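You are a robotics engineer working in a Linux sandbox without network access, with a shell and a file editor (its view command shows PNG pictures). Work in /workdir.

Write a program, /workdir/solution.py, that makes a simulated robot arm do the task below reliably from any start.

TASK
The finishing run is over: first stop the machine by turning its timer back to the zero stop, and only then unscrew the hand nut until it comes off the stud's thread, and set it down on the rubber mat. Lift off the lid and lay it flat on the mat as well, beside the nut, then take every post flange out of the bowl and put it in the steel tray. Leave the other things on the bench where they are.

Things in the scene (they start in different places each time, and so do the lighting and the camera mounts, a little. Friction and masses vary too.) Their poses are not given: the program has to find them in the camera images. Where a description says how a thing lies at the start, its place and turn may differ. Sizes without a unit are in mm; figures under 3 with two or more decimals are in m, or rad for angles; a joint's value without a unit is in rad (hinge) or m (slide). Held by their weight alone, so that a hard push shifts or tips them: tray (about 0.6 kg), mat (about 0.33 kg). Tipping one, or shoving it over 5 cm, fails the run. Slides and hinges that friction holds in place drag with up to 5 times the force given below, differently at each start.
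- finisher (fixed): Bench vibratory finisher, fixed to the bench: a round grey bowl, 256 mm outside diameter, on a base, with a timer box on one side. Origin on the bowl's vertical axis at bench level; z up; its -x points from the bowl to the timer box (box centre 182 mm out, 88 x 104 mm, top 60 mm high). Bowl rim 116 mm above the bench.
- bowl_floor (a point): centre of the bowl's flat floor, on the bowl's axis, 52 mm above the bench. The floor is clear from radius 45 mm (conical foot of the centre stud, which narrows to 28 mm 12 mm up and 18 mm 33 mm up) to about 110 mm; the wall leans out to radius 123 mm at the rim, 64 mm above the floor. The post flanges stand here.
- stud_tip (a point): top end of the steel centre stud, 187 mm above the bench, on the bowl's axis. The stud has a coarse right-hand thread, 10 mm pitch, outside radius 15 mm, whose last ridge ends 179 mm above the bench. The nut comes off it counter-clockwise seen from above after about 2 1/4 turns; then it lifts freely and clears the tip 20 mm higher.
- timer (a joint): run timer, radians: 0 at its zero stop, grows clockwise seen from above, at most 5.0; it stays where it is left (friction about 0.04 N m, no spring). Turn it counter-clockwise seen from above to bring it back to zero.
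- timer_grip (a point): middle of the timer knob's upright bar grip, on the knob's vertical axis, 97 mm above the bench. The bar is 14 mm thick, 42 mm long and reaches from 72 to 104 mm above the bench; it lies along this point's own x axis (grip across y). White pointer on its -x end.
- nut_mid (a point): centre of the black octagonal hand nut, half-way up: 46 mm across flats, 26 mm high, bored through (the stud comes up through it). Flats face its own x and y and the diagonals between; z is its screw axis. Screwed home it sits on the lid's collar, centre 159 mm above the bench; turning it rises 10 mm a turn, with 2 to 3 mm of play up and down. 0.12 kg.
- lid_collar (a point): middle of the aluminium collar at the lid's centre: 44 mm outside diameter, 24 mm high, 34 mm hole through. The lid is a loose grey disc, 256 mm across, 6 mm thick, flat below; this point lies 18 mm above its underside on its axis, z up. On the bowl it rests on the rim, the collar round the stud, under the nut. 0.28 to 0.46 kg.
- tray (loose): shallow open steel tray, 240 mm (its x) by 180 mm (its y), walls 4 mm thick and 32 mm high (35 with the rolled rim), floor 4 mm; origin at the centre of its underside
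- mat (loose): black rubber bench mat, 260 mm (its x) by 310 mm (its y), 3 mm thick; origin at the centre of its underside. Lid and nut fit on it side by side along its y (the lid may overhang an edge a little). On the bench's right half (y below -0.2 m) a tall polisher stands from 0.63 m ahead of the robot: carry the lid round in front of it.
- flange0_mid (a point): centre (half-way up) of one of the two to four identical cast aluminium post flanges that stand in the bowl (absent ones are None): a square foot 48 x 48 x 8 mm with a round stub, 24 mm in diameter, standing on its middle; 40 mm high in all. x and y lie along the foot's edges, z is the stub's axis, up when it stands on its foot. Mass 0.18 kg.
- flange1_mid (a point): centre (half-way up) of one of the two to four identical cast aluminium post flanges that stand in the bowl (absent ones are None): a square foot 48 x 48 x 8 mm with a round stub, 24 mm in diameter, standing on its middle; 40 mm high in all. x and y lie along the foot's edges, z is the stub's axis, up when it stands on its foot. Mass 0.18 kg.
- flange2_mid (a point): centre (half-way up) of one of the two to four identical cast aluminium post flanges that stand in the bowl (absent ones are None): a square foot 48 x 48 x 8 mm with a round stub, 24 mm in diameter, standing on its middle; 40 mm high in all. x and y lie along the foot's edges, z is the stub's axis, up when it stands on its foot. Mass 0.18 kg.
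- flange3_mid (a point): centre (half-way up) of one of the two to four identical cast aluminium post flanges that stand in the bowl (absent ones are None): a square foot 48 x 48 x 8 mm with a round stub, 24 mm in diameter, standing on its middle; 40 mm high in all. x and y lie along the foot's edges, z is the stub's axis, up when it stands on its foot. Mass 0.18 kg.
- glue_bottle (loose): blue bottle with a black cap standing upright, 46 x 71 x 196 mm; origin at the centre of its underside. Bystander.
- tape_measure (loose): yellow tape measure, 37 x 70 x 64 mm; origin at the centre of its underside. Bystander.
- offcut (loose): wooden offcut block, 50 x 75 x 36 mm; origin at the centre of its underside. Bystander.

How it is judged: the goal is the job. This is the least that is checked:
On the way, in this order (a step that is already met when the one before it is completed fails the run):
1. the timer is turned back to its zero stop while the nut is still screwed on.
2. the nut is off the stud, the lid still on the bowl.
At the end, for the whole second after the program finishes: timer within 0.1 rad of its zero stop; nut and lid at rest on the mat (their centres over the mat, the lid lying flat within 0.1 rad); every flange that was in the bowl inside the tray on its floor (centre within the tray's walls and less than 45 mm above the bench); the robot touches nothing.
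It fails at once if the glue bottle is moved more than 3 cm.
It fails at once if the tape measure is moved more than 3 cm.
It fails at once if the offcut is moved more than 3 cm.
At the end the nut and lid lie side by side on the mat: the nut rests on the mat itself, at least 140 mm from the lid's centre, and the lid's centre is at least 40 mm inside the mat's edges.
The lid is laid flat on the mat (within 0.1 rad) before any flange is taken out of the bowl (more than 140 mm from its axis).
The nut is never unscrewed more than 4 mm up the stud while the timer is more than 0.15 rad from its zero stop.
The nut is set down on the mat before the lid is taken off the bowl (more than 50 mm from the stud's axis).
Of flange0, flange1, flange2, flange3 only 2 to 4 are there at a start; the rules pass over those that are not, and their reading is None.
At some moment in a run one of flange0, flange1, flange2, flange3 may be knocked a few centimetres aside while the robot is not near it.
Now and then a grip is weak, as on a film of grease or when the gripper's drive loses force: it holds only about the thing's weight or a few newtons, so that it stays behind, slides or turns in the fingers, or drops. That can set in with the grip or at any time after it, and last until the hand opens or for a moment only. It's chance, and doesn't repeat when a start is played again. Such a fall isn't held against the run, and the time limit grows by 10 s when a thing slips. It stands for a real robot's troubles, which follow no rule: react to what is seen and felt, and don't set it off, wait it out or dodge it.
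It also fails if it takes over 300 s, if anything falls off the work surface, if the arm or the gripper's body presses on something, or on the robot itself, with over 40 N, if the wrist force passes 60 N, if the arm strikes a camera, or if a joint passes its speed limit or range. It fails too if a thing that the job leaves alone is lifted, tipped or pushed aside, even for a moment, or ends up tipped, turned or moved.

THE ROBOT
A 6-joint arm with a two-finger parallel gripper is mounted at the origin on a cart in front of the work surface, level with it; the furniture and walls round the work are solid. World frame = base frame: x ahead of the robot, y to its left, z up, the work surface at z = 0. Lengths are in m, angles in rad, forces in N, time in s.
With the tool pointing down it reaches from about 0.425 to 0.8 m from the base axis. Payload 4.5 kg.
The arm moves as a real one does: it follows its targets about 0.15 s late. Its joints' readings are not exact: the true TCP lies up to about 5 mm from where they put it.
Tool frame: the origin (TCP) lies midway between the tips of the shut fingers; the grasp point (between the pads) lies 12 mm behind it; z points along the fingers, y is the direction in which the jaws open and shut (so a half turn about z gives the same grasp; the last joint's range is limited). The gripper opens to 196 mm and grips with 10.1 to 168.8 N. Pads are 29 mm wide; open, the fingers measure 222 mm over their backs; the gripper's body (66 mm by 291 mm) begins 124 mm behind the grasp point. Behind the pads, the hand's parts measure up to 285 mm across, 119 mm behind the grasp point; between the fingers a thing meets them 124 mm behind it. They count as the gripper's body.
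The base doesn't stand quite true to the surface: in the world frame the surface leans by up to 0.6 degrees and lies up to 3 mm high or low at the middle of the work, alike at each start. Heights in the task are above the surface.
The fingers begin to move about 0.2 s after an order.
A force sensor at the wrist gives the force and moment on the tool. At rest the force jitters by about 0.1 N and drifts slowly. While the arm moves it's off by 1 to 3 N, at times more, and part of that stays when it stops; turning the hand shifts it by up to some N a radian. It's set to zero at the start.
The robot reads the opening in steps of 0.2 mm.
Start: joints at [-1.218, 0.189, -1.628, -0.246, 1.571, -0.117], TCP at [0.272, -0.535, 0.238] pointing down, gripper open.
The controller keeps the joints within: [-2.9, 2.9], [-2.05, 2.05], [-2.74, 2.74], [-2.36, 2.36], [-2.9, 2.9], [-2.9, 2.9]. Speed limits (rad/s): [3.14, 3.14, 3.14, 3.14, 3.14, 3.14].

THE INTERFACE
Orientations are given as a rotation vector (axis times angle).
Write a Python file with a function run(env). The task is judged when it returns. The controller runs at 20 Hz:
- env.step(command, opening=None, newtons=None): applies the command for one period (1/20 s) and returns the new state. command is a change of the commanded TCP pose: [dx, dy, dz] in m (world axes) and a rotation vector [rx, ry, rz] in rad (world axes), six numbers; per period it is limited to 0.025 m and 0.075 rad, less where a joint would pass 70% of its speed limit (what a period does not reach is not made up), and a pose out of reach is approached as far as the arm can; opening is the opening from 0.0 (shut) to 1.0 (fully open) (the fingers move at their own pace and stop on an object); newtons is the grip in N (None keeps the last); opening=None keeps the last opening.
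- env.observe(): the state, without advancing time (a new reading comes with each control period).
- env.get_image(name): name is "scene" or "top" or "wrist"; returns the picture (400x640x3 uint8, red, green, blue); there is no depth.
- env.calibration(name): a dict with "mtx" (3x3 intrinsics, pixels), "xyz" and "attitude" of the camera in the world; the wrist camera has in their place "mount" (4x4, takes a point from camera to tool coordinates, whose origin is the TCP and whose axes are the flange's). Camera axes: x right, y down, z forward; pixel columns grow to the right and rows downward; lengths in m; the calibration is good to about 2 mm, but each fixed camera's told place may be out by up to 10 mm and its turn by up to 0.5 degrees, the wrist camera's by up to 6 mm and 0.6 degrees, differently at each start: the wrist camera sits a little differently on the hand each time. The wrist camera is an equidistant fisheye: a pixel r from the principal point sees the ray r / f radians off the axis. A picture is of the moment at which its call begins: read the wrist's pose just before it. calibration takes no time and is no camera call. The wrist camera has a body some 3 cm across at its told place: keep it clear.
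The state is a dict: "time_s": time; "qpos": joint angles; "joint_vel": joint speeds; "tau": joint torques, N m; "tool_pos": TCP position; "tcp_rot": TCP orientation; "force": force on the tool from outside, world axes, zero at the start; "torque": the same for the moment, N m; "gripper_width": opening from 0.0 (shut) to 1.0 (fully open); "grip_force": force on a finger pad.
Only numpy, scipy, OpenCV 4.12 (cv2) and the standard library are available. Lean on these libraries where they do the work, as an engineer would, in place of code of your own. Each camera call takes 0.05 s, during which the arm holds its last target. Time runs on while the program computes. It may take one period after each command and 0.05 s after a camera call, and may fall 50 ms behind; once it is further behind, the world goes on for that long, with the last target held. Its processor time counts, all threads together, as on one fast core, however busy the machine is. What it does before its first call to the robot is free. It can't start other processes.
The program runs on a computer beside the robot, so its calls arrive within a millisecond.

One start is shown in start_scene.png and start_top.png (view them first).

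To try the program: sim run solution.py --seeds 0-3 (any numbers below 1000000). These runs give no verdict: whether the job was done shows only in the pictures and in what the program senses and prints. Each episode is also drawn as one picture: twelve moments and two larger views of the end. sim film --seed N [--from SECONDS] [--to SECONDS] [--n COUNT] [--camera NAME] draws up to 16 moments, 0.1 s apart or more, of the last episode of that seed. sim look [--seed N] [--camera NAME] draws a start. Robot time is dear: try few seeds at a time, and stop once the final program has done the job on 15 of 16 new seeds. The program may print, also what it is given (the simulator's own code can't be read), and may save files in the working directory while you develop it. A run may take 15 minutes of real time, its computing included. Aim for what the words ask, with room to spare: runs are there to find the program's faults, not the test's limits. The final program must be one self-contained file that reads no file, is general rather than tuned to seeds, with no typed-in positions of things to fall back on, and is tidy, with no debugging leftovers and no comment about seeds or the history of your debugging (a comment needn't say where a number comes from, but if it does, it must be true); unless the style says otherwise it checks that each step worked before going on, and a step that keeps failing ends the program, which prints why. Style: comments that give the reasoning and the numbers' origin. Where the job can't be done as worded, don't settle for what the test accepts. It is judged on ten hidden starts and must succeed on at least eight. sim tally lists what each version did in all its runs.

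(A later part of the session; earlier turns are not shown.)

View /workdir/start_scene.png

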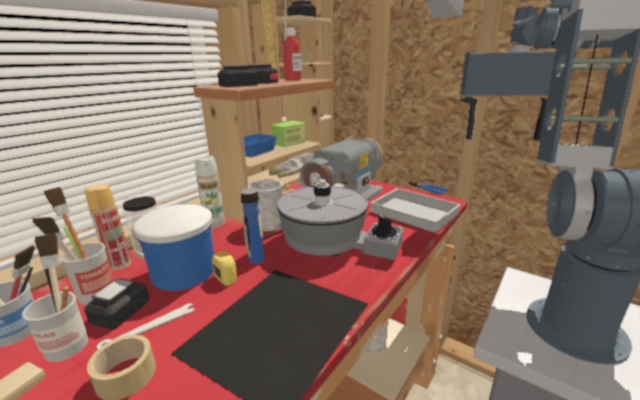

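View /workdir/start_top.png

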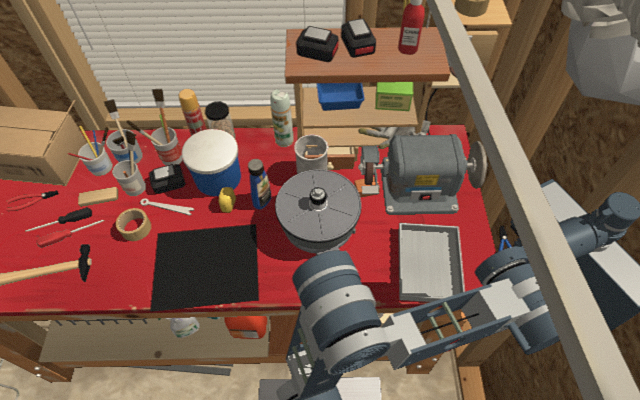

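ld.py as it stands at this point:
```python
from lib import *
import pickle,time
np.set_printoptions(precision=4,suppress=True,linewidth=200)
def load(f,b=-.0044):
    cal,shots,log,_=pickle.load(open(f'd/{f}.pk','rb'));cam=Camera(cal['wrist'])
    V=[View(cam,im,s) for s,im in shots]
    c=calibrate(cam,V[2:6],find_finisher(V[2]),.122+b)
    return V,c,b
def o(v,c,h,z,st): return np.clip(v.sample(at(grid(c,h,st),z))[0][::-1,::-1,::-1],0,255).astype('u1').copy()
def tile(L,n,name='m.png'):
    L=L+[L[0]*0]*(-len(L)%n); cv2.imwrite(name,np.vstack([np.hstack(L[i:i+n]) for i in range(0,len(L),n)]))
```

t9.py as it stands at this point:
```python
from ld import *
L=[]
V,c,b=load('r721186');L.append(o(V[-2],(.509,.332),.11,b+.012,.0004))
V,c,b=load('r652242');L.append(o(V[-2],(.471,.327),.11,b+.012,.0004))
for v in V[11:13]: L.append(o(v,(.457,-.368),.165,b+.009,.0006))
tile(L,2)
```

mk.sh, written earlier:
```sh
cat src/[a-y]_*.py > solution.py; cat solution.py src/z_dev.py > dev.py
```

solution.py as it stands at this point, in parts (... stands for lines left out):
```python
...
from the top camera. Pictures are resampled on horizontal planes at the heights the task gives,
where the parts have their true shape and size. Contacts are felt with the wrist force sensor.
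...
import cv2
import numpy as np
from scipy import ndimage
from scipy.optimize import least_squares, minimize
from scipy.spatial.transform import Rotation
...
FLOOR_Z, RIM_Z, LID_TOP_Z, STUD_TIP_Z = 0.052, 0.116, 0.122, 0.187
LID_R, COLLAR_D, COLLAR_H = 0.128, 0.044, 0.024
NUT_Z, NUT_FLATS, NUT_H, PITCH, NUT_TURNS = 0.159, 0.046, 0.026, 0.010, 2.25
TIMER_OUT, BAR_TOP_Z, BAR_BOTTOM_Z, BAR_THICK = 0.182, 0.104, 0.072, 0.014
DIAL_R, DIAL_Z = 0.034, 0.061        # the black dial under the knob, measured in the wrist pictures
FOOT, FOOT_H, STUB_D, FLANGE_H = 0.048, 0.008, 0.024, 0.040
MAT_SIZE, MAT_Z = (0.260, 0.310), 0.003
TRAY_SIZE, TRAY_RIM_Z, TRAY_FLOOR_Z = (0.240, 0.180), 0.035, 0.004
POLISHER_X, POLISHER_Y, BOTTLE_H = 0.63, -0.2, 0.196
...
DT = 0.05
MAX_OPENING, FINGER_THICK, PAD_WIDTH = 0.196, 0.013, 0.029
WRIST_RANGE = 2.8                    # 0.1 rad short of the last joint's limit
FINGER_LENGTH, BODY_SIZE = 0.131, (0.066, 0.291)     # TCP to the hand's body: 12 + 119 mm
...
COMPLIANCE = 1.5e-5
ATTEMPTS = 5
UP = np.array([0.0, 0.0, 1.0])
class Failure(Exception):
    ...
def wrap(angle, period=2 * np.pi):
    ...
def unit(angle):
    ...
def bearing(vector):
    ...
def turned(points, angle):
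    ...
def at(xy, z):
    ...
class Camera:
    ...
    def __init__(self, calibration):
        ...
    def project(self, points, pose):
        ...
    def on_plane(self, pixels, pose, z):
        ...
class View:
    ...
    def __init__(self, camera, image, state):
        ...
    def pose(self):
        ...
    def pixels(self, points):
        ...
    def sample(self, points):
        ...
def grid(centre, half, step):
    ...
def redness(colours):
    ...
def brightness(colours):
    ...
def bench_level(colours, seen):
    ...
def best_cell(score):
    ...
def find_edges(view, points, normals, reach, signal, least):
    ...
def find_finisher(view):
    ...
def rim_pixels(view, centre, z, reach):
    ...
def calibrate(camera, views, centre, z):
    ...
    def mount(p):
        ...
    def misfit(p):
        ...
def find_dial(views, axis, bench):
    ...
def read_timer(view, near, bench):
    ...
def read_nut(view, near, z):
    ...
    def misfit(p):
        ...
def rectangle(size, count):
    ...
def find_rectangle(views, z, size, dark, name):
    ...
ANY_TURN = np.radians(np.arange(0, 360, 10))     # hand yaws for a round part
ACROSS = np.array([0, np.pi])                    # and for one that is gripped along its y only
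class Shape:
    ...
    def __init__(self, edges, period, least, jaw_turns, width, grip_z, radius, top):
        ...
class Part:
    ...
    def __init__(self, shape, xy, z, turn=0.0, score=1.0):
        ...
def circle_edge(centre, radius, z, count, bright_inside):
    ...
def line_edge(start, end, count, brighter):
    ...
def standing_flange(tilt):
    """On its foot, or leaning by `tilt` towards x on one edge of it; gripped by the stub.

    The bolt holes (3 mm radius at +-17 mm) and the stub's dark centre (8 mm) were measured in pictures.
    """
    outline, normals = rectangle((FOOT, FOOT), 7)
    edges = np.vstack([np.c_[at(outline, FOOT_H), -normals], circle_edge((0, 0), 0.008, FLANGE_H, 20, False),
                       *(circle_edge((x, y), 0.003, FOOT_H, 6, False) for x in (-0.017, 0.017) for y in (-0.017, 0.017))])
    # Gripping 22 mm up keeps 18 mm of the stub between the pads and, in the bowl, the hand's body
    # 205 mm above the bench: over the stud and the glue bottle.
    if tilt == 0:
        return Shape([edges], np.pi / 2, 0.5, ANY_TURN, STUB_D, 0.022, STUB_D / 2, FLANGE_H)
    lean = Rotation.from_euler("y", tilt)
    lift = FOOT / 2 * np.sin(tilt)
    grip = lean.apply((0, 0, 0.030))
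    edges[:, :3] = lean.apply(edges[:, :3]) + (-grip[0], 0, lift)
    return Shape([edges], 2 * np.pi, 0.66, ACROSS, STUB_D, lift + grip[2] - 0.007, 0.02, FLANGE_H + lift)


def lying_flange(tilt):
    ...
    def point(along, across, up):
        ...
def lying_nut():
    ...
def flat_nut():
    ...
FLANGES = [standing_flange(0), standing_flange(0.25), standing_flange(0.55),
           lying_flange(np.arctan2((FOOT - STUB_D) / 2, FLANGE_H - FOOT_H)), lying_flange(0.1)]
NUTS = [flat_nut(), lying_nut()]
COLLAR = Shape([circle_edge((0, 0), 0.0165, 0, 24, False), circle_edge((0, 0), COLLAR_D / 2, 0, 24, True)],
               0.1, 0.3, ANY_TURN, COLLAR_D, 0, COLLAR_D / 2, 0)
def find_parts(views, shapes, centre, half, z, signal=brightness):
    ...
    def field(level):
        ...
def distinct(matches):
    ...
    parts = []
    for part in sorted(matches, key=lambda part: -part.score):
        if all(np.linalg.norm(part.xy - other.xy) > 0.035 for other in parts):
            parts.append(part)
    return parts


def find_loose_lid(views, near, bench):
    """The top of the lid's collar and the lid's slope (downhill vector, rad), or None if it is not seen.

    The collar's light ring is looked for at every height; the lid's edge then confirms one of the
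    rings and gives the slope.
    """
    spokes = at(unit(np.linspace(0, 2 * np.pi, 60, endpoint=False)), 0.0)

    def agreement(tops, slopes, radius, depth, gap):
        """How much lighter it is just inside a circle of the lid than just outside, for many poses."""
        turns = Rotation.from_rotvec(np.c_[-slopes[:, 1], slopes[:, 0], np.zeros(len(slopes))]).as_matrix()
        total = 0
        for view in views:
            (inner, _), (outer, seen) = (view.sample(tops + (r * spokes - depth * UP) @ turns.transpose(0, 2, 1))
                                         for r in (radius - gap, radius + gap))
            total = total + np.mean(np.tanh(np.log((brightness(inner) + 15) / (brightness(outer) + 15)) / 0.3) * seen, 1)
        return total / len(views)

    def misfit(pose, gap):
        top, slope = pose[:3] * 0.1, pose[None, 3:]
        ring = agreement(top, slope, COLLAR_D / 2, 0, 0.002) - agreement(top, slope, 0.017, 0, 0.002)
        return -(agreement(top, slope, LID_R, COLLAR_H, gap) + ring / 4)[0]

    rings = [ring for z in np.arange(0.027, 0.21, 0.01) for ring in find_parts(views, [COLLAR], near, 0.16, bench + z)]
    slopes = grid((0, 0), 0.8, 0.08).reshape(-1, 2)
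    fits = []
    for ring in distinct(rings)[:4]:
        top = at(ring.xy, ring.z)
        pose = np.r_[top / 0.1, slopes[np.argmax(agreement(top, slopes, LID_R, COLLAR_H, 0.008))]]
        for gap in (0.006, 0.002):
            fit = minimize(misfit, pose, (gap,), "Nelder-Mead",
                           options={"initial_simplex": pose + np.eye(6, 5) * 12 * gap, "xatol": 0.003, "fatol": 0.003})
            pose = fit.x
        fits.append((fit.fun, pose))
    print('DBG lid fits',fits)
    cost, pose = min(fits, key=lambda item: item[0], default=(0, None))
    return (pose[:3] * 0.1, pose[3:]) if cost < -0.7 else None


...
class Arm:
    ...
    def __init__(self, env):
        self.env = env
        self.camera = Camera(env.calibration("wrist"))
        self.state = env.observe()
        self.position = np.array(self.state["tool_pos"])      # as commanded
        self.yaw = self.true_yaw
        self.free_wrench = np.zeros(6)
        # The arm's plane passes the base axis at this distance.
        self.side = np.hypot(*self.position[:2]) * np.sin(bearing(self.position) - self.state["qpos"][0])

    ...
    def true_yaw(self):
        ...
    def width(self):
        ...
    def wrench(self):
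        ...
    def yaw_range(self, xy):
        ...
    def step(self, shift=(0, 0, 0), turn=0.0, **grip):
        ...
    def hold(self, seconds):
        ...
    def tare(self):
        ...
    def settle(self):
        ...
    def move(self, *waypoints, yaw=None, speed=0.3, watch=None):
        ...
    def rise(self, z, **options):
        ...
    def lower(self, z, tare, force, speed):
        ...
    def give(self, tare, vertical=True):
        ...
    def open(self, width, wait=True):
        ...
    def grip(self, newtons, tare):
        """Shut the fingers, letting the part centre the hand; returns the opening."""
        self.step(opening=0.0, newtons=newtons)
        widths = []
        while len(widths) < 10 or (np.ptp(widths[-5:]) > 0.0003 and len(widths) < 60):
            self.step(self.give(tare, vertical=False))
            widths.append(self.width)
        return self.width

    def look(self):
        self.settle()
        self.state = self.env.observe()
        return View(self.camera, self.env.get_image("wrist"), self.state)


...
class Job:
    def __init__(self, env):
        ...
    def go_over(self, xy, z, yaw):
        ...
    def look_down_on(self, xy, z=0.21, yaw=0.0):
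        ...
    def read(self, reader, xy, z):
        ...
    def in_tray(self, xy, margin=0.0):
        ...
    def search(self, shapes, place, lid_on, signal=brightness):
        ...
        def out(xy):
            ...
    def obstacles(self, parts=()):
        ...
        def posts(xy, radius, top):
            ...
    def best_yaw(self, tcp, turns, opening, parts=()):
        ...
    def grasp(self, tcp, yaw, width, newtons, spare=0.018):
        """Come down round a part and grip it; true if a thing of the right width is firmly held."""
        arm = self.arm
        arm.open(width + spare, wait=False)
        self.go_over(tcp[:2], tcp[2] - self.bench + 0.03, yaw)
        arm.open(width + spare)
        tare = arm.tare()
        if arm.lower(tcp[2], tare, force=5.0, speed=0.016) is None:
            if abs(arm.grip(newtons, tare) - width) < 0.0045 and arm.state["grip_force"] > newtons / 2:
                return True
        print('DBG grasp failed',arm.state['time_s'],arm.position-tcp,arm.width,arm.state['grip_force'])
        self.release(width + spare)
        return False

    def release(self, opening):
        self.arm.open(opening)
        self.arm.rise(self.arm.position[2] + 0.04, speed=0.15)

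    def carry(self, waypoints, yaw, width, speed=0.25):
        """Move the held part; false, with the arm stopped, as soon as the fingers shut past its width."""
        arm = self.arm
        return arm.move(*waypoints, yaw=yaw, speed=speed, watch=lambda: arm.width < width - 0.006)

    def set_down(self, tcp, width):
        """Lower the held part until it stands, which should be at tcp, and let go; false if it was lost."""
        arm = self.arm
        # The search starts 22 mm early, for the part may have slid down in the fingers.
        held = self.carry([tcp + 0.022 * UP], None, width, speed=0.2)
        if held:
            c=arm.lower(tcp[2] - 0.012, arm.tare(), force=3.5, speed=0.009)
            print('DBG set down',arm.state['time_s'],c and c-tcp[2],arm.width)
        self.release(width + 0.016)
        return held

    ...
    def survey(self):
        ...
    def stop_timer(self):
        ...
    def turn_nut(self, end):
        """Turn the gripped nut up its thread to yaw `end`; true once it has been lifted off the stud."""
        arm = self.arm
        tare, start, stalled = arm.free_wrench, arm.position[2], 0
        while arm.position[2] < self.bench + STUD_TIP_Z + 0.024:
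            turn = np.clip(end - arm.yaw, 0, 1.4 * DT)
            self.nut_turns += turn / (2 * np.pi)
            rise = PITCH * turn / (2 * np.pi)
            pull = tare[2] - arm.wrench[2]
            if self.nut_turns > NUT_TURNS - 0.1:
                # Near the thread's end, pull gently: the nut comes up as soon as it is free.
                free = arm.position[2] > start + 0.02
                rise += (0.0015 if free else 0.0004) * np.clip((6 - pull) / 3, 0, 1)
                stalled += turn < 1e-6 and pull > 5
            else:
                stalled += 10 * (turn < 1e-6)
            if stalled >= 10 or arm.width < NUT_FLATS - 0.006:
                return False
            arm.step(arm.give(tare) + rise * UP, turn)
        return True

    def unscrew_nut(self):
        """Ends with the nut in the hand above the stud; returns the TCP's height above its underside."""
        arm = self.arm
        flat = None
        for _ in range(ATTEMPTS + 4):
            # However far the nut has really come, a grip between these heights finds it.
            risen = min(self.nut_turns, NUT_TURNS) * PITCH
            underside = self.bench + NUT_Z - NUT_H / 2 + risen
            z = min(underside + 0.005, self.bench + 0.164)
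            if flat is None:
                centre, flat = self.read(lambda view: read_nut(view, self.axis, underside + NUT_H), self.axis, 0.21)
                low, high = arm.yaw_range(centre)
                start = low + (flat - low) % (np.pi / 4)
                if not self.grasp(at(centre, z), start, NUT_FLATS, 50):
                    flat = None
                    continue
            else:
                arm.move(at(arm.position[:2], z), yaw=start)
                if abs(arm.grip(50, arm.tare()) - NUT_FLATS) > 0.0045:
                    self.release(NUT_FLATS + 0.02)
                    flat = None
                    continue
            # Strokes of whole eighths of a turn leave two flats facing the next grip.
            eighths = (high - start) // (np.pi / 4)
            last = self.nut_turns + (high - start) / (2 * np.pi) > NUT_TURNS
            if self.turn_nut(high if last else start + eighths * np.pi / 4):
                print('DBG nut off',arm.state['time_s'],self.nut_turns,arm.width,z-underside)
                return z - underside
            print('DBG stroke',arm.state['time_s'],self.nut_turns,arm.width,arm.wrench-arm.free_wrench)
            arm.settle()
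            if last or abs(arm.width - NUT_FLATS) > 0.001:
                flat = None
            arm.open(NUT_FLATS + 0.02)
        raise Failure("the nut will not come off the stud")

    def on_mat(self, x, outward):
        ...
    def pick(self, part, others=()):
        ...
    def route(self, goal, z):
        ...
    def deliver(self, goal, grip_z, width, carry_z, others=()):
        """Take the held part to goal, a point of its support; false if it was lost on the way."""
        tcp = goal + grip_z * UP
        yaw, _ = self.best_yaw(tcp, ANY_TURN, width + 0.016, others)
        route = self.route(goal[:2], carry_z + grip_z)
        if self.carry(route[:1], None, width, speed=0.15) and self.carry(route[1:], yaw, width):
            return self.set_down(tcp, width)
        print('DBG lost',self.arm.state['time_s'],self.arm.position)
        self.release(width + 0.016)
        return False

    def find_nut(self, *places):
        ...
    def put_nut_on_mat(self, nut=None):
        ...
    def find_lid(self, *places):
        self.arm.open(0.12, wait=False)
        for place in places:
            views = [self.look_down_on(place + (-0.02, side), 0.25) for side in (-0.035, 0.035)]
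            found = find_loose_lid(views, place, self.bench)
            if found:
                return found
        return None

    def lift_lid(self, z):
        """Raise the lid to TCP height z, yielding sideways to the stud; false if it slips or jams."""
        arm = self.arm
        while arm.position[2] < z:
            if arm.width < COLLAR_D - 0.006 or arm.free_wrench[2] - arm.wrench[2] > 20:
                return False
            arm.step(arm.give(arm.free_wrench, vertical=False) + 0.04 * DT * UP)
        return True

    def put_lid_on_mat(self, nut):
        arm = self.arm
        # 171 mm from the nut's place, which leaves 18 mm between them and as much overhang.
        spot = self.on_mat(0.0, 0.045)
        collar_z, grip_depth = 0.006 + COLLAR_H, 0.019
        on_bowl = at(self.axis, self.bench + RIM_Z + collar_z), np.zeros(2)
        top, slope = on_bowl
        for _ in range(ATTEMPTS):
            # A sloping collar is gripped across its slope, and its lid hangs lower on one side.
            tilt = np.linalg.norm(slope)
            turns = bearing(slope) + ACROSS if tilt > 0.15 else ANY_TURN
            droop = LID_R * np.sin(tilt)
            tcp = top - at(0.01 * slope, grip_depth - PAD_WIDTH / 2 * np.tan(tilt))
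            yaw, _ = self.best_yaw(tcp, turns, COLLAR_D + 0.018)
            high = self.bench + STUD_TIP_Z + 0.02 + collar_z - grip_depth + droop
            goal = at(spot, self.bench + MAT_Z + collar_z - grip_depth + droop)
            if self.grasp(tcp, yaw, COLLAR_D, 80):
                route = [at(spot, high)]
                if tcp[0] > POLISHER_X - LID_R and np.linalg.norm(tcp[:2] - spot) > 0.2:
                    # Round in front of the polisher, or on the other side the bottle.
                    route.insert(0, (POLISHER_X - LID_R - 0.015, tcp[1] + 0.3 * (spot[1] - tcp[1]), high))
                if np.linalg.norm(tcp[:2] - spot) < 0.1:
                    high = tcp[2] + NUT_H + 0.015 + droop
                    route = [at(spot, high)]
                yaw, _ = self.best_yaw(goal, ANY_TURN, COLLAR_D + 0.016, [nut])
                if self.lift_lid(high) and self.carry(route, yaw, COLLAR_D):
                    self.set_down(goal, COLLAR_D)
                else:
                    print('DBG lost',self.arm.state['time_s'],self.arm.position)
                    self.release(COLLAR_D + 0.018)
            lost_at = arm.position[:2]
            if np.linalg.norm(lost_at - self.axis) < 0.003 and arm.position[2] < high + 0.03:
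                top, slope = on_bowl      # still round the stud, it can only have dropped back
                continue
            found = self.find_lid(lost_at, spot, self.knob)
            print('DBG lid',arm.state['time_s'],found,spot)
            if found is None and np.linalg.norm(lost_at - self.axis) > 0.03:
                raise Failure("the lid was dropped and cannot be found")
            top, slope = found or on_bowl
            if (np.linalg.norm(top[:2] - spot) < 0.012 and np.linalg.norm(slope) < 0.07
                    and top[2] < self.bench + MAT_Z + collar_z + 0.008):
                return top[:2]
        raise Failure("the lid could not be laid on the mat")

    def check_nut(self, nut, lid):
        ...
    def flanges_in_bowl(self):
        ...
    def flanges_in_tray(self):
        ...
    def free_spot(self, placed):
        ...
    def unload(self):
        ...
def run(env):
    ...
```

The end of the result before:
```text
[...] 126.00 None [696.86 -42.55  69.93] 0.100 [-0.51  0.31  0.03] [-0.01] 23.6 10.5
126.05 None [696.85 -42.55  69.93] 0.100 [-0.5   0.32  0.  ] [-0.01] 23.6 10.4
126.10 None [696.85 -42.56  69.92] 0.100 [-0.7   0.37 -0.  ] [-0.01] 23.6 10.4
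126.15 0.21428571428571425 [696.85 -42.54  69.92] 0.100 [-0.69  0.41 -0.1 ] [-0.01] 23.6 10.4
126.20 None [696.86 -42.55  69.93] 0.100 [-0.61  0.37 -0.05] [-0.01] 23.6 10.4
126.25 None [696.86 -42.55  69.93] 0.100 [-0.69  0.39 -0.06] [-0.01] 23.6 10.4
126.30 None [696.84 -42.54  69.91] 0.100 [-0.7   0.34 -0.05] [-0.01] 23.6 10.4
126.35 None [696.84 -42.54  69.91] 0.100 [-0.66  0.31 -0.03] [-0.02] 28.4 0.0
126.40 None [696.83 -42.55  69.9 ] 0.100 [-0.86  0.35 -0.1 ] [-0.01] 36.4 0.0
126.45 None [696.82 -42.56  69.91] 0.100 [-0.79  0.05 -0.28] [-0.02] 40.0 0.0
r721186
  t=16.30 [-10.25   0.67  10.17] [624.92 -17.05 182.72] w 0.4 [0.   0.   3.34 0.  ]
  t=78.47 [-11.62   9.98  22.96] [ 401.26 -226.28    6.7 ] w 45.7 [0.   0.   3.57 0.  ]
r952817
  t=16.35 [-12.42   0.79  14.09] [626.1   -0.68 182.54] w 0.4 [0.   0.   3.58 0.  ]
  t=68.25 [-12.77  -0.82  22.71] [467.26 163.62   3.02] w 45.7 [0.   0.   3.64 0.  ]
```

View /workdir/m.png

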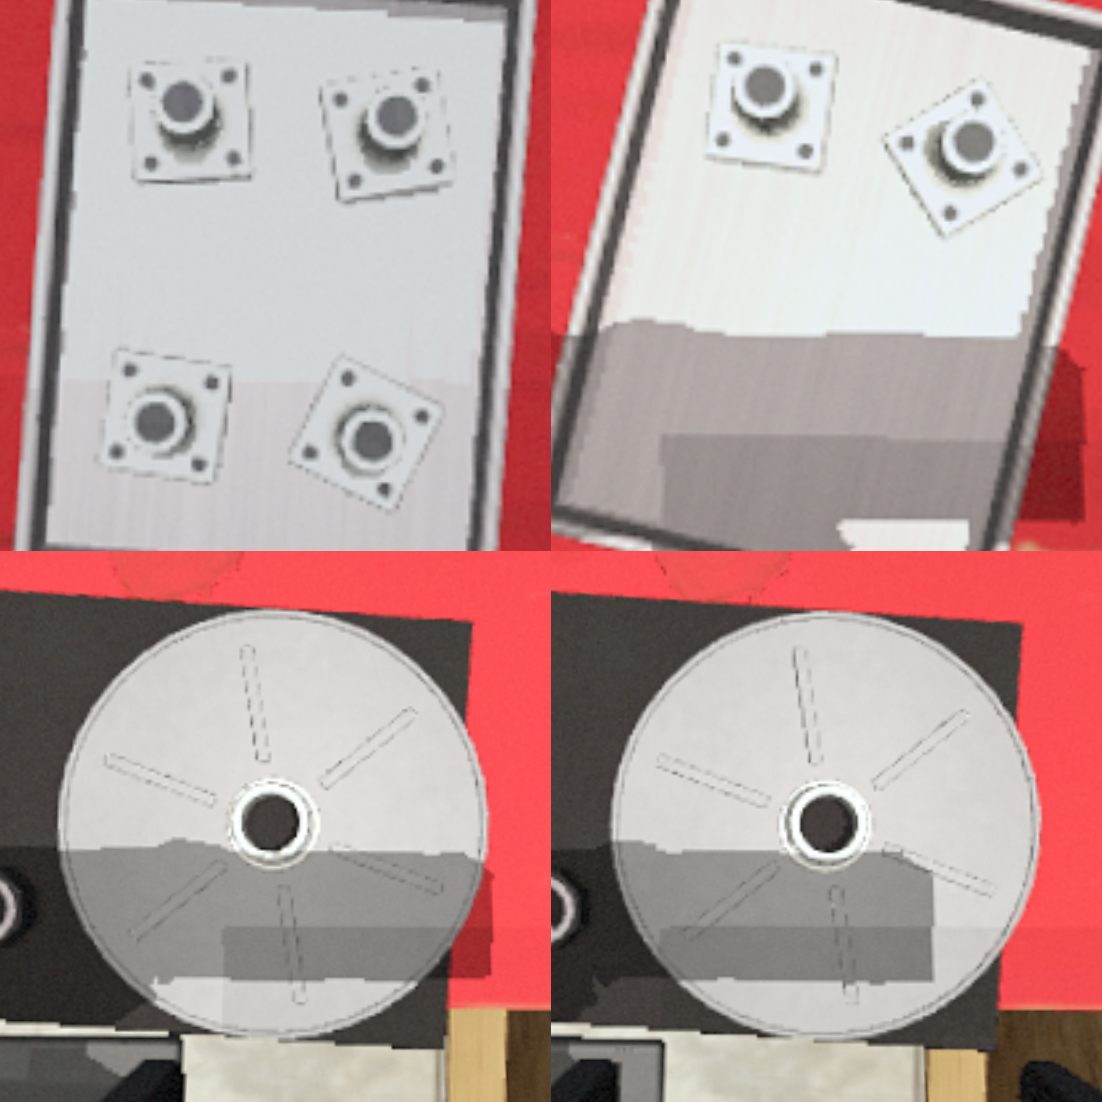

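```bash
cd /workdir; python3 - <<'E'
s=open('src/c_parts.py').read()
s=s.replace('''    outline, normals = rectangle((FOOT, FOOT), 7)
''','''    # The foot's outline gets few points, because it hardly shows against the tray.
    outline, normals = rectangle((FOOT, FOOT), 4)
''').replace("for gap in (0.006, 0.002):","for gap in (0.006, 0.003, 0.002):")
s=s.replace('''def find_loose_lid(views, near, bench):''','''def find_loose_lid(views, near, bench, axis):''')
s=s.replace('''    rings = [ring for z in np.arange(0.027, 0.21, 0.01) for ring in find_parts(views, [COLLAR], near, 0.16, bench + z)]
''','''    # Rings deep inside the bowl belong to the stud's foot or to flanges.
    rings = [ring for z in np.arange(0.027, 0.21, 0.01) for ring in find_parts(views, [COLLAR], near, 0.16, bench + z)
             if z > RIM_Z or np.linalg.norm(ring.xy - axis) > LID_R]
''')
open('src/c_parts.py','w').write(s)
s=open('src/d_arm.py').read()
s=s.replace('''    def look(self):''','''    def lost(self, width):
        """The fingers have shut past the width of the part they held."""
        return self.width < width - 0.006

    def weak(self):
        return self.state["grip_force"] < self.newtons / 2

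    def look(self):''').replace("        self.step(opening=0.0, newtons=newtons)\n","        self.newtons = newtons\n        self.step(opening=0.0, newtons=newtons)\n").replace("        self.free_wrench = np.zeros(6)\n","        self.free_wrench = np.zeros(6)                        # the latest tare\n        self.newtons = 0.0                                    # the latest grip\n")
open('src/d_arm.py','w').write(s)
s=open('src/e_job.py').read()
s=s.replace("find_loose_lid(views, place, self.bench)","find_loose_lid(views, place, self.bench, self.axis)")
s=s.replace('arm.state["grip_force"] > newtons / 2','not arm.weak()')
s=s.replace("watch=lambda: arm.width < width - 0.006","watch=lambda: arm.lost(width)")
s=s.replace('''            if self.nut_turns > NUT_TURNS - 0.1:
                # Near the thread's end, pull gently: the nut comes up as soon as it is free.
                free = arm.position[2] > start + 0.02
''','''            free = arm.position[2] > start + 0.02
            if self.nut_turns > NUT_TURNS - 0.1:
                # Near the thread's end, pull gently: the nut comes up as soon as it is free.
''')
s=s.replace("if stalled >= 10 or arm.width < NUT_FLATS - 0.006:","if stalled >= 10 or arm.lost(NUT_FLATS) or (arm.weak() and not free):")
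s=s.replace("if last or abs(arm.width - NUT_FLATS) > 0.001:","if last or arm.yaw < end - 0.01 or abs(arm.width - NUT_FLATS) > 0.001:")
s=s.replace("            if self.turn_nut(high if last else start + eighths * np.pi / 4):","            end = high if last else start + eighths * np.pi / 4\n            if self.turn_nut(end):")
s=s.replace('''        if self.carry(route[:1], None, width, speed=0.15) and self.carry(route[1:], yaw, width):
            return''','''        if self.arm.position[2] < route[0][2] - 0.01 and not self.lift(route[0][2], width, 0.1):
            return False
        if self.carry(route, yaw, width):
            return''')
a=s.index('    def lift_lid');b=s.index('    def put_lid_on_mat')
s=s[:a]+s[b:]
s=s.replace('''    def carry(self''','''    def lift(self, z, width, speed):
        """Raise the held part to TCP height z, yielding sideways. If it jams or the grip fails,
        put it back and let go, rather than carry it off, and return False."""
        arm = self.arm
        start, rise = arm.position.copy(), 0.0
        while not (arm.lost(width) or arm.weak() or arm.free_wrench[2] - arm.wrench[2] > 15):
            if arm.position[2] >= z:
                return True
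            rise = min(rise + 0.0003, speed * DT)      # a slow start, in case it is caught on something
            arm.step(arm.give(arm.free_wrench, vertical=False) + rise * UP)
        print('DBG lift failed',arm.state['time_s'],arm.position-start,arm.width,arm.state['grip_force'],arm.wrench-arm.free_wrench)
        self.set_down(at(arm.position[:2], start[2]), width)
        return False

    def carry(self''')
s=s.replace('''        held = self.carry([tcp + 0.022 * UP], None, width, speed=0.2)
''','''        above = at(tcp[:2], min(tcp[2] + 0.022, arm.position[2]))
        held = self.carry([above], None, width, speed=0.2)
''')
s=s.replace('''                if self.lift_lid(high) and self.carry(route, yaw, COLLAR_D):
                    self.set_down(goal, COLLAR_D)
                else:
                    print('DBG lost',self.arm.state['time_s'],self.arm.position)
                    self.release(COLLAR_D + 0.018)
''','''                if self.lift(high, COLLAR_D, 0.04):
                    if self.carry(route, yaw, COLLAR_D):
                        self.set_down(goal, COLLAR_D)
                    else:
                        print('DBG lost',self.arm.state['time_s'],self.arm.position)
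                        self.release(COLLAR_D + 0.018)
''')
s=s.replace('''            if (np.linalg.norm(top[:2] - spot) < 0.012 and np.linalg.norm(slope) < 0.07
''','''            # The height is the finer test of flatness: a slope of 0.06 rad raises the collar by 8 mm.
            if (np.linalg.norm(top[:2] - spot) < 0.012 and np.linalg.norm(slope) < 0.15
''')
open('src/e_job.py','w').write(s)
E
cat src/[abc]_*.py > lib.py; cat > t9.py <<'E'
from ld import *
FLANGES[0].least=.3
for S in FLANGES[1:]: S.least=.55
def show(P): return ' '.join('(%d|%.2f)'%(FLANGES.index(p.shape),p.score) for p in P[:7])
for f,tr in (('r721186',(.509,.332)),('r652242',(.471,.327)),('r952817',(.473,-.333))):
    V,c,b=load(f)
    print('tray',show([p for p in distinct(find_parts([V[-2]],FLANGES,tr,.125,b+.004)) if abs(p.xy[1]-tr[1])<.08 and abs(p.xy[0]-tr[0])<.11]))
    for i in (-3,-1):print('bowl',show([p for p in distinct(find_parts([V[i]],FLANGES,c,.105,b+.052)) if .035<np.linalg.norm(p.xy-c)<.105]))
    i=[k for k,v in enumerate(V) if abs(v.tool[2,3]-.2456)<.002][0]
    print(find_loose_lid(V[i:i+2],V[i].pose[:2,3],b,c))
E
python3 t9.py | cut -c1-200
cat > inj.py <<'E'

_run0=run
def run(env):
    cal=env.calibration('top'); rng=np.random.default_rng(int(abs(cal['xyz'][0])*1e7)+SALT)
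    plan={k:list(rng.uniform(*v[1:],v[0])) for k,v in PLAN.items()}; print('PLAN',plan)
    Job.stop_timer=lambda self: None
    oc=Job.carry
    def carry(self,wp,yaw,width,speed=.25):
        k={NUT_FLATS:'nut',COLLAR_D:'lid'}.get(width,'fl'); arm=self.arm
        if yaw is None or not plan.get(k): return oc(self,wp,yaw,width,speed)
        d=plan[k].pop(0); st=arm.step; n=[0]; p0=arm.position.copy(); L=[0]
        def step(shift=(0,0,0),turn=0.,**g):
            L[0]+=np.linalg.norm(shift)
            if L[0]>d:
                n[0]+=1
                if n[0]==1: g=dict(opening=(width+.006)/MAX_OPENING); print('INJECT',k,arm.state['time_s'],arm.position)
                if n[0]==6: g=dict(opening=0.)
            st(shift,turn,**g)
        arm.step=step
        r=oc(self,wp,yaw,width,speed); arm.step=st
        if 0<n[0]<6: st(opening=0.)
        return r
    Job.carry=carry
    _run0(env)
E
mkinj(){ (cat solution.py; echo "SALT=$1; PLAN=$2"; cat inj.py src/z_dev.py) > dev2.py; }; declare -f mkinj > f.sh
sh mk.sh; mkinj 0 "{'nut':(1,.02,.2),'fl':(2,.0,.25)}"; sim run dev2.py --seeds 7-9 | grep -v 'stroke\|lid fits\|DBG dial'
```

```text
tray (0|0.76) (0|0.69) (0|0.69) (0|0.67) (0|0.32) (0|0.31)
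bowl (0|0.82)
bowl 
DBG lid fits [(np.float64(-1.3261263370513916), array([ 4.7149, -3.8189,  0.3149, -0.0037, -0.0017])), (np.float64(-0.1019492894411087), array([ 3.5126, -5.1186,  0.7324, -0.9064, -0.733 ])), (np.floa
(array([ 0.4715, -0.3819,  0.0315]), array([-0.0037, -0.0017]))
tray (0|0.77) (0|0.72) (3|0.61) (3|0.55) (0|0.37) (0|0.37)
bowl (0|0.92)
bowl 
DBG lid fits [(np.float64(-1.308274745941162), array([ 4.5834, -3.6757,  0.3172,  0.0025, -0.0049])), (np.float64(-0.0849083662033081), array([ 3.6668, -5.3478,  1.7294, -0.2511, -0.6128])), (np.float
(array([ 0.4583, -0.3676,  0.0317]), array([ 0.0025, -0.0049]))
tray (0|0.80) (0|0.77) (3|0.63) (4|0.57) (3|0.56)
bowl (0|0.90)
bowl 
DBG lid fits [(np.float64(-1.3427178859710693), array([5.3019, 3.2276, 0.2627, 0.0259, 0.0079])), (np.float64(-0.4593627154827118), array([ 4.6542,  1.617 ,  0.2278, -0.3458, -0.2102])), (np.float64(-
(array([0.5302, 0.3228, 0.0263]), array([0.0259, 0.0079]))
seed 7: ran (55.08 s, 0.43 s of it while the program computed)
  peaks (forces smoothed over 0.04 s; joint_speed as a share of its limit): {'wrist_N': 13.79, 'joint_speed': 0.53}
  printed:
    REC r472948
    PLAN {'nut': [np.float64(0.14069613587115257)], 'fl': [np.float64(0.21213715422462223), np.float64(0.18206420942624138)]}
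    DBG -0.004569122668036968 [0.6165 0.0265] [ 0.0783 -0.0124 -0.2451]
    DBG mat 1.6324247 71 [ 0.4788  0.3377 -0.0621]
    DBG tray 1.6185168 65 [ 0.4718 -0.3343  0.1456]
    DBG nut 96 0.3972359
    DBG nut off 49.3417 2.633402902224452 0.045723358778625954 0.0005000000000000282
    INJECT nut 50.2917 [0.5408 0.1005 0.1467]
    DBG lost 50.8417 [0.4785 0.1614 0.1419]
    DBG search 53.6417 [0.4785 0.1614] [(array([0.501 , 0.1389]), np.float64(-0.003), 0, 0.78), (array([0.339 , 0.1419]), np.float64(-0.003), 1, 0.76)]
    DBG pick 53.6417 [0.501  0.1389] -0.003069122668036968 0.7788635 0.17453292519943275 -0.007
    Stopped: a fallen part lies where the hand cannot get at it.
seed 8: ran (64.37 s, 0.67 s of it while the program computed)
  peaks (forces smoothed over 0.04 s; joint_speed as a share of its limit): {'wrist_N': 14.58, 'joint_speed': 0.46}
  printed:
    REC r248324
    PLAN {'nut': [np.float64(0.17725574027988555)], 'fl': [np.float64(0.17521188968277032), np.float64(0.005711766896461551)]}
    DBG -0.004507159196583926 [0.6199 0.0168] [ 0.0797 -0.0122 -0.2452]
    DBG mat 1.6150799 63 [ 0.4611 -0.339  -0.0535]
    DBG tray 1.8653389 80 [0.5012 0.3241 0.1341]
    DBG nut 96 0.38724437
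    DBG nut off 47.7083 2.2977107974690605 0.045723358778625954 0.0030000000000000027
    INJECT nut 48.8083 [ 0.5233 -0.0912  0.1445]
    DBG lost 49.3583 [ 0.4579 -0.1644  0.1445]
    DBG search 51.9583 [ 0.4579 -0.1644] []
    DBG search 53.2667 [ 0.4074 -0.2209] [(array([ 0.3564, -0.2014]), np.float64(-0.003), 1, 0.76)]
    DBG pick 53.2667 [ 0.3564 -0.2014] -0.0030071591965839264 0.7627457 0.0 0.05208628691284643
    DBG grasp failed 58.6833 [0. 0. 0.] 0.00038102798982188297 0.0
    DBG search 61.6333 [ 0.3564 -0.2014] []
    DBG search 62.9 [ 0.4074 -0.2209] [(array([ 0.3549, -0.2044]), np.float64(-0.003), 1, 0.77)]
    DBG pick 62.9 [ 0.3549 -0.2044] -0.0030071591965839264 0.7679135 0.0 -0.008
    Stopped: a fallen part lies where the hand cannot get at it.
seed 9: ran (233.38 s, 6.68 s of it while the program computed)
  peaks (forces smoothed over 0.04 s; joint_speed as a share of its limit): {'wrist_N': 24.33, 'joint_speed': 0.51}
  printed:
    REC r235271
    PLAN {'nut': [np.float64(0.04256370187009578)], 'fl': [np.float64(0.029282353887520374), np.float64(0.1764089508309911)]}
    DBG -0.004204217593728826 [ 0.6079 -0.0085] [ 0.0789 -0.0165 -0.2442]
    DBG mat 1.7910523 78 [0.4906 0.334  0.0862]
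    DBG tray 1.667767 60 [ 0.469  -0.3238  0.1169]
    DBG nut 96 0.5110787
    DBG nut 96 0.51463413
    DBG nut off 57.25 2.412534182087579 0.045723358778625954 0.002554366159342708
    INJECT nut 57.6 [0.5868 0.02   0.2071]
    DBG lost 58.15 [0.5484 0.0708 0.1567]
    DBG search 61.45 [0.5484 0.0708] [(array([0.5964, 0.0648]), np.float64(0.118), 0, 0.98)]
    DBG pick 61.45 [0.5964 0.0648] 0.11779578240627117 0.9762065 -1.3962634015954642 0.013878673895583428
    DBG lift failed 67.5083 [0.     0.     0.0234] 0.045723358778625954 25.289723575115204 [-0.1182  0.6707 -1.2835 -0.0133  0.0093  0.0002]
    DBG search 70.9583 [0.5964 0.0648] [(array([0.5964, 0.0648]), np.float64(0.118), 0, 0.97)]
    DBG pick 70.9583 [0.5964 0.0648] 0.11779578240627117 0.969468 -1.3962634015954642 0.013878673895583428
    DBG set down 82.5833 -0.00020798008549400768 0.04553284478371501
    DBG search 85.2833 [0.4408 0.2143] [(array([0.4408, 0.2143]), np.float64(-0.003), 0, 0.99)]
    DBG set down 99.8417 -0.0025219428890176226 0.04286564885496184
    DBG lid 103.6917 (array([0.488 , 0.3782, 0.0264]), array([0.0117, 0.0105])) [0.4868 0.3788]
    DBG search 105.825 [0.4408 0.2143] [(array([0.4408, 0.2143]), np.float64(-0.003), 0, 0.99)]
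    DBG bowl 107.6917 [(0, 0.92), (0, 0.9), (0, 0.89), (0, 0.89)] tray [] 4
    DBG pick 107.6917 [0.6574 0.0515] 0.04779578240627117 0.92149854 0.8290313946973065 0.00899999999999998
    INJECT fl 114.6667 [0.6711 0.0312 0.1588]
    DBG lost 115.2167 [ 0.6723 -0.0469  0.1588]
    DBG bowl 120.55 [(0, 0.91), (0, 0.91), (0, 0.88), (0, 0.88)] tray [] 4
    DBG pick 120.55 [0.5479 0.0455] 0.04779578240627117 0.9114618 -0.7417649320975905 0.00899999999999998
    INJECT fl 128.125 [ 0.5506 -0.1158  0.1588]
    DBG lost 128.675 [ 0.5316 -0.2303  0.1588]
    DBG bowl 134.8333 [(0, 0.9), (0, 0.88), (0, 0.87)] tray [] 4
    DBG search 136.6417 [ 0.5316 -0.2303] [(array([ 0.5316, -0.1343]), np.float64(-0.003), 0, 0.95)]
    DBG pick 136.6417 [ 0.5316 -0.1343] -0.002704217593728826 0.9511006 1.0471975511965979 0.0
    DBG lift failed 144.8667 [-0.0001 -0.0006  0.1058] 0.022861679389312977 59.99680235981941 [  3.526   -1.3021 -21.8898  -0.9893  -0.6616  -0.061 ]
    DBG set down 148.6167 0.0026758910326515825 0.022861679389312977
    DBG bowl 153.875 [(0, 0.9), (0, 0.89), (0, 0.88)] tray [] 4
    DBG search 155.4917 [ 0.5315 -0.1348] [(array([ 0.53  , -0.1363]), np.float64(-0.003), 0, 0.98)]
    DBG pick 155.4917 [ 0.53   -0.1363] -0.002704217593728826 0.9805237 1.0471975511965974 0.0
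    DBG set down 170.925 0.004139642507941816 0.022861679389312977
    DBG bowl 177.6417 [(0, 0.9), (0, 0.89), (0, 0.88)] tray [(0, 0.68)] 4
    DBG pick 177.6417 [ 0.6589 -0.055 ] 0.04779578240627117 0.8993193 -0.436332312998581 0.00899999999999998
    DBG set down 189.6083 0.003798745371822832 0.022861679389312977
    DBG bowl 194.825 [(0, 0.89), (0, 0.89)] tray [(0, 0.67), (0, 0.66)] 4
    DBG pick 194.825 [0.6724 0.0335] 0.04779578240627117 0.8920979 0.5235987755982987 0.00899999999999998
    DBG set down 207.7417 0.004535992454826828 0.022861679389312977
    DBG bowl 214.4417 [(0, 0.9)] tray [(0, 0.74), (0, 0.66), (0, 0.66)] 4
    DBG pick 214.4417 [ 0.5539 -0.067 ] 0.04779578240627117 0.89689285 0.7853981633974483 0.00899999999999998
    DBG set down 226.5167 0.003785711459999907 0.022861679389312977
    DBG bowl 231.7417 [] tray [(0, 0.85), (0, 0.73), (0, 0.67), (0, 0.66)] 4
    Done.
seed 7 drawn, picture: /workdir/pics/film_17_7.png
seed 8 drawn, picture: /workdir/pics/film_17_8.png
seed 9 drawn, picture: /workdir/pics/film_17_9.png
3 run
```

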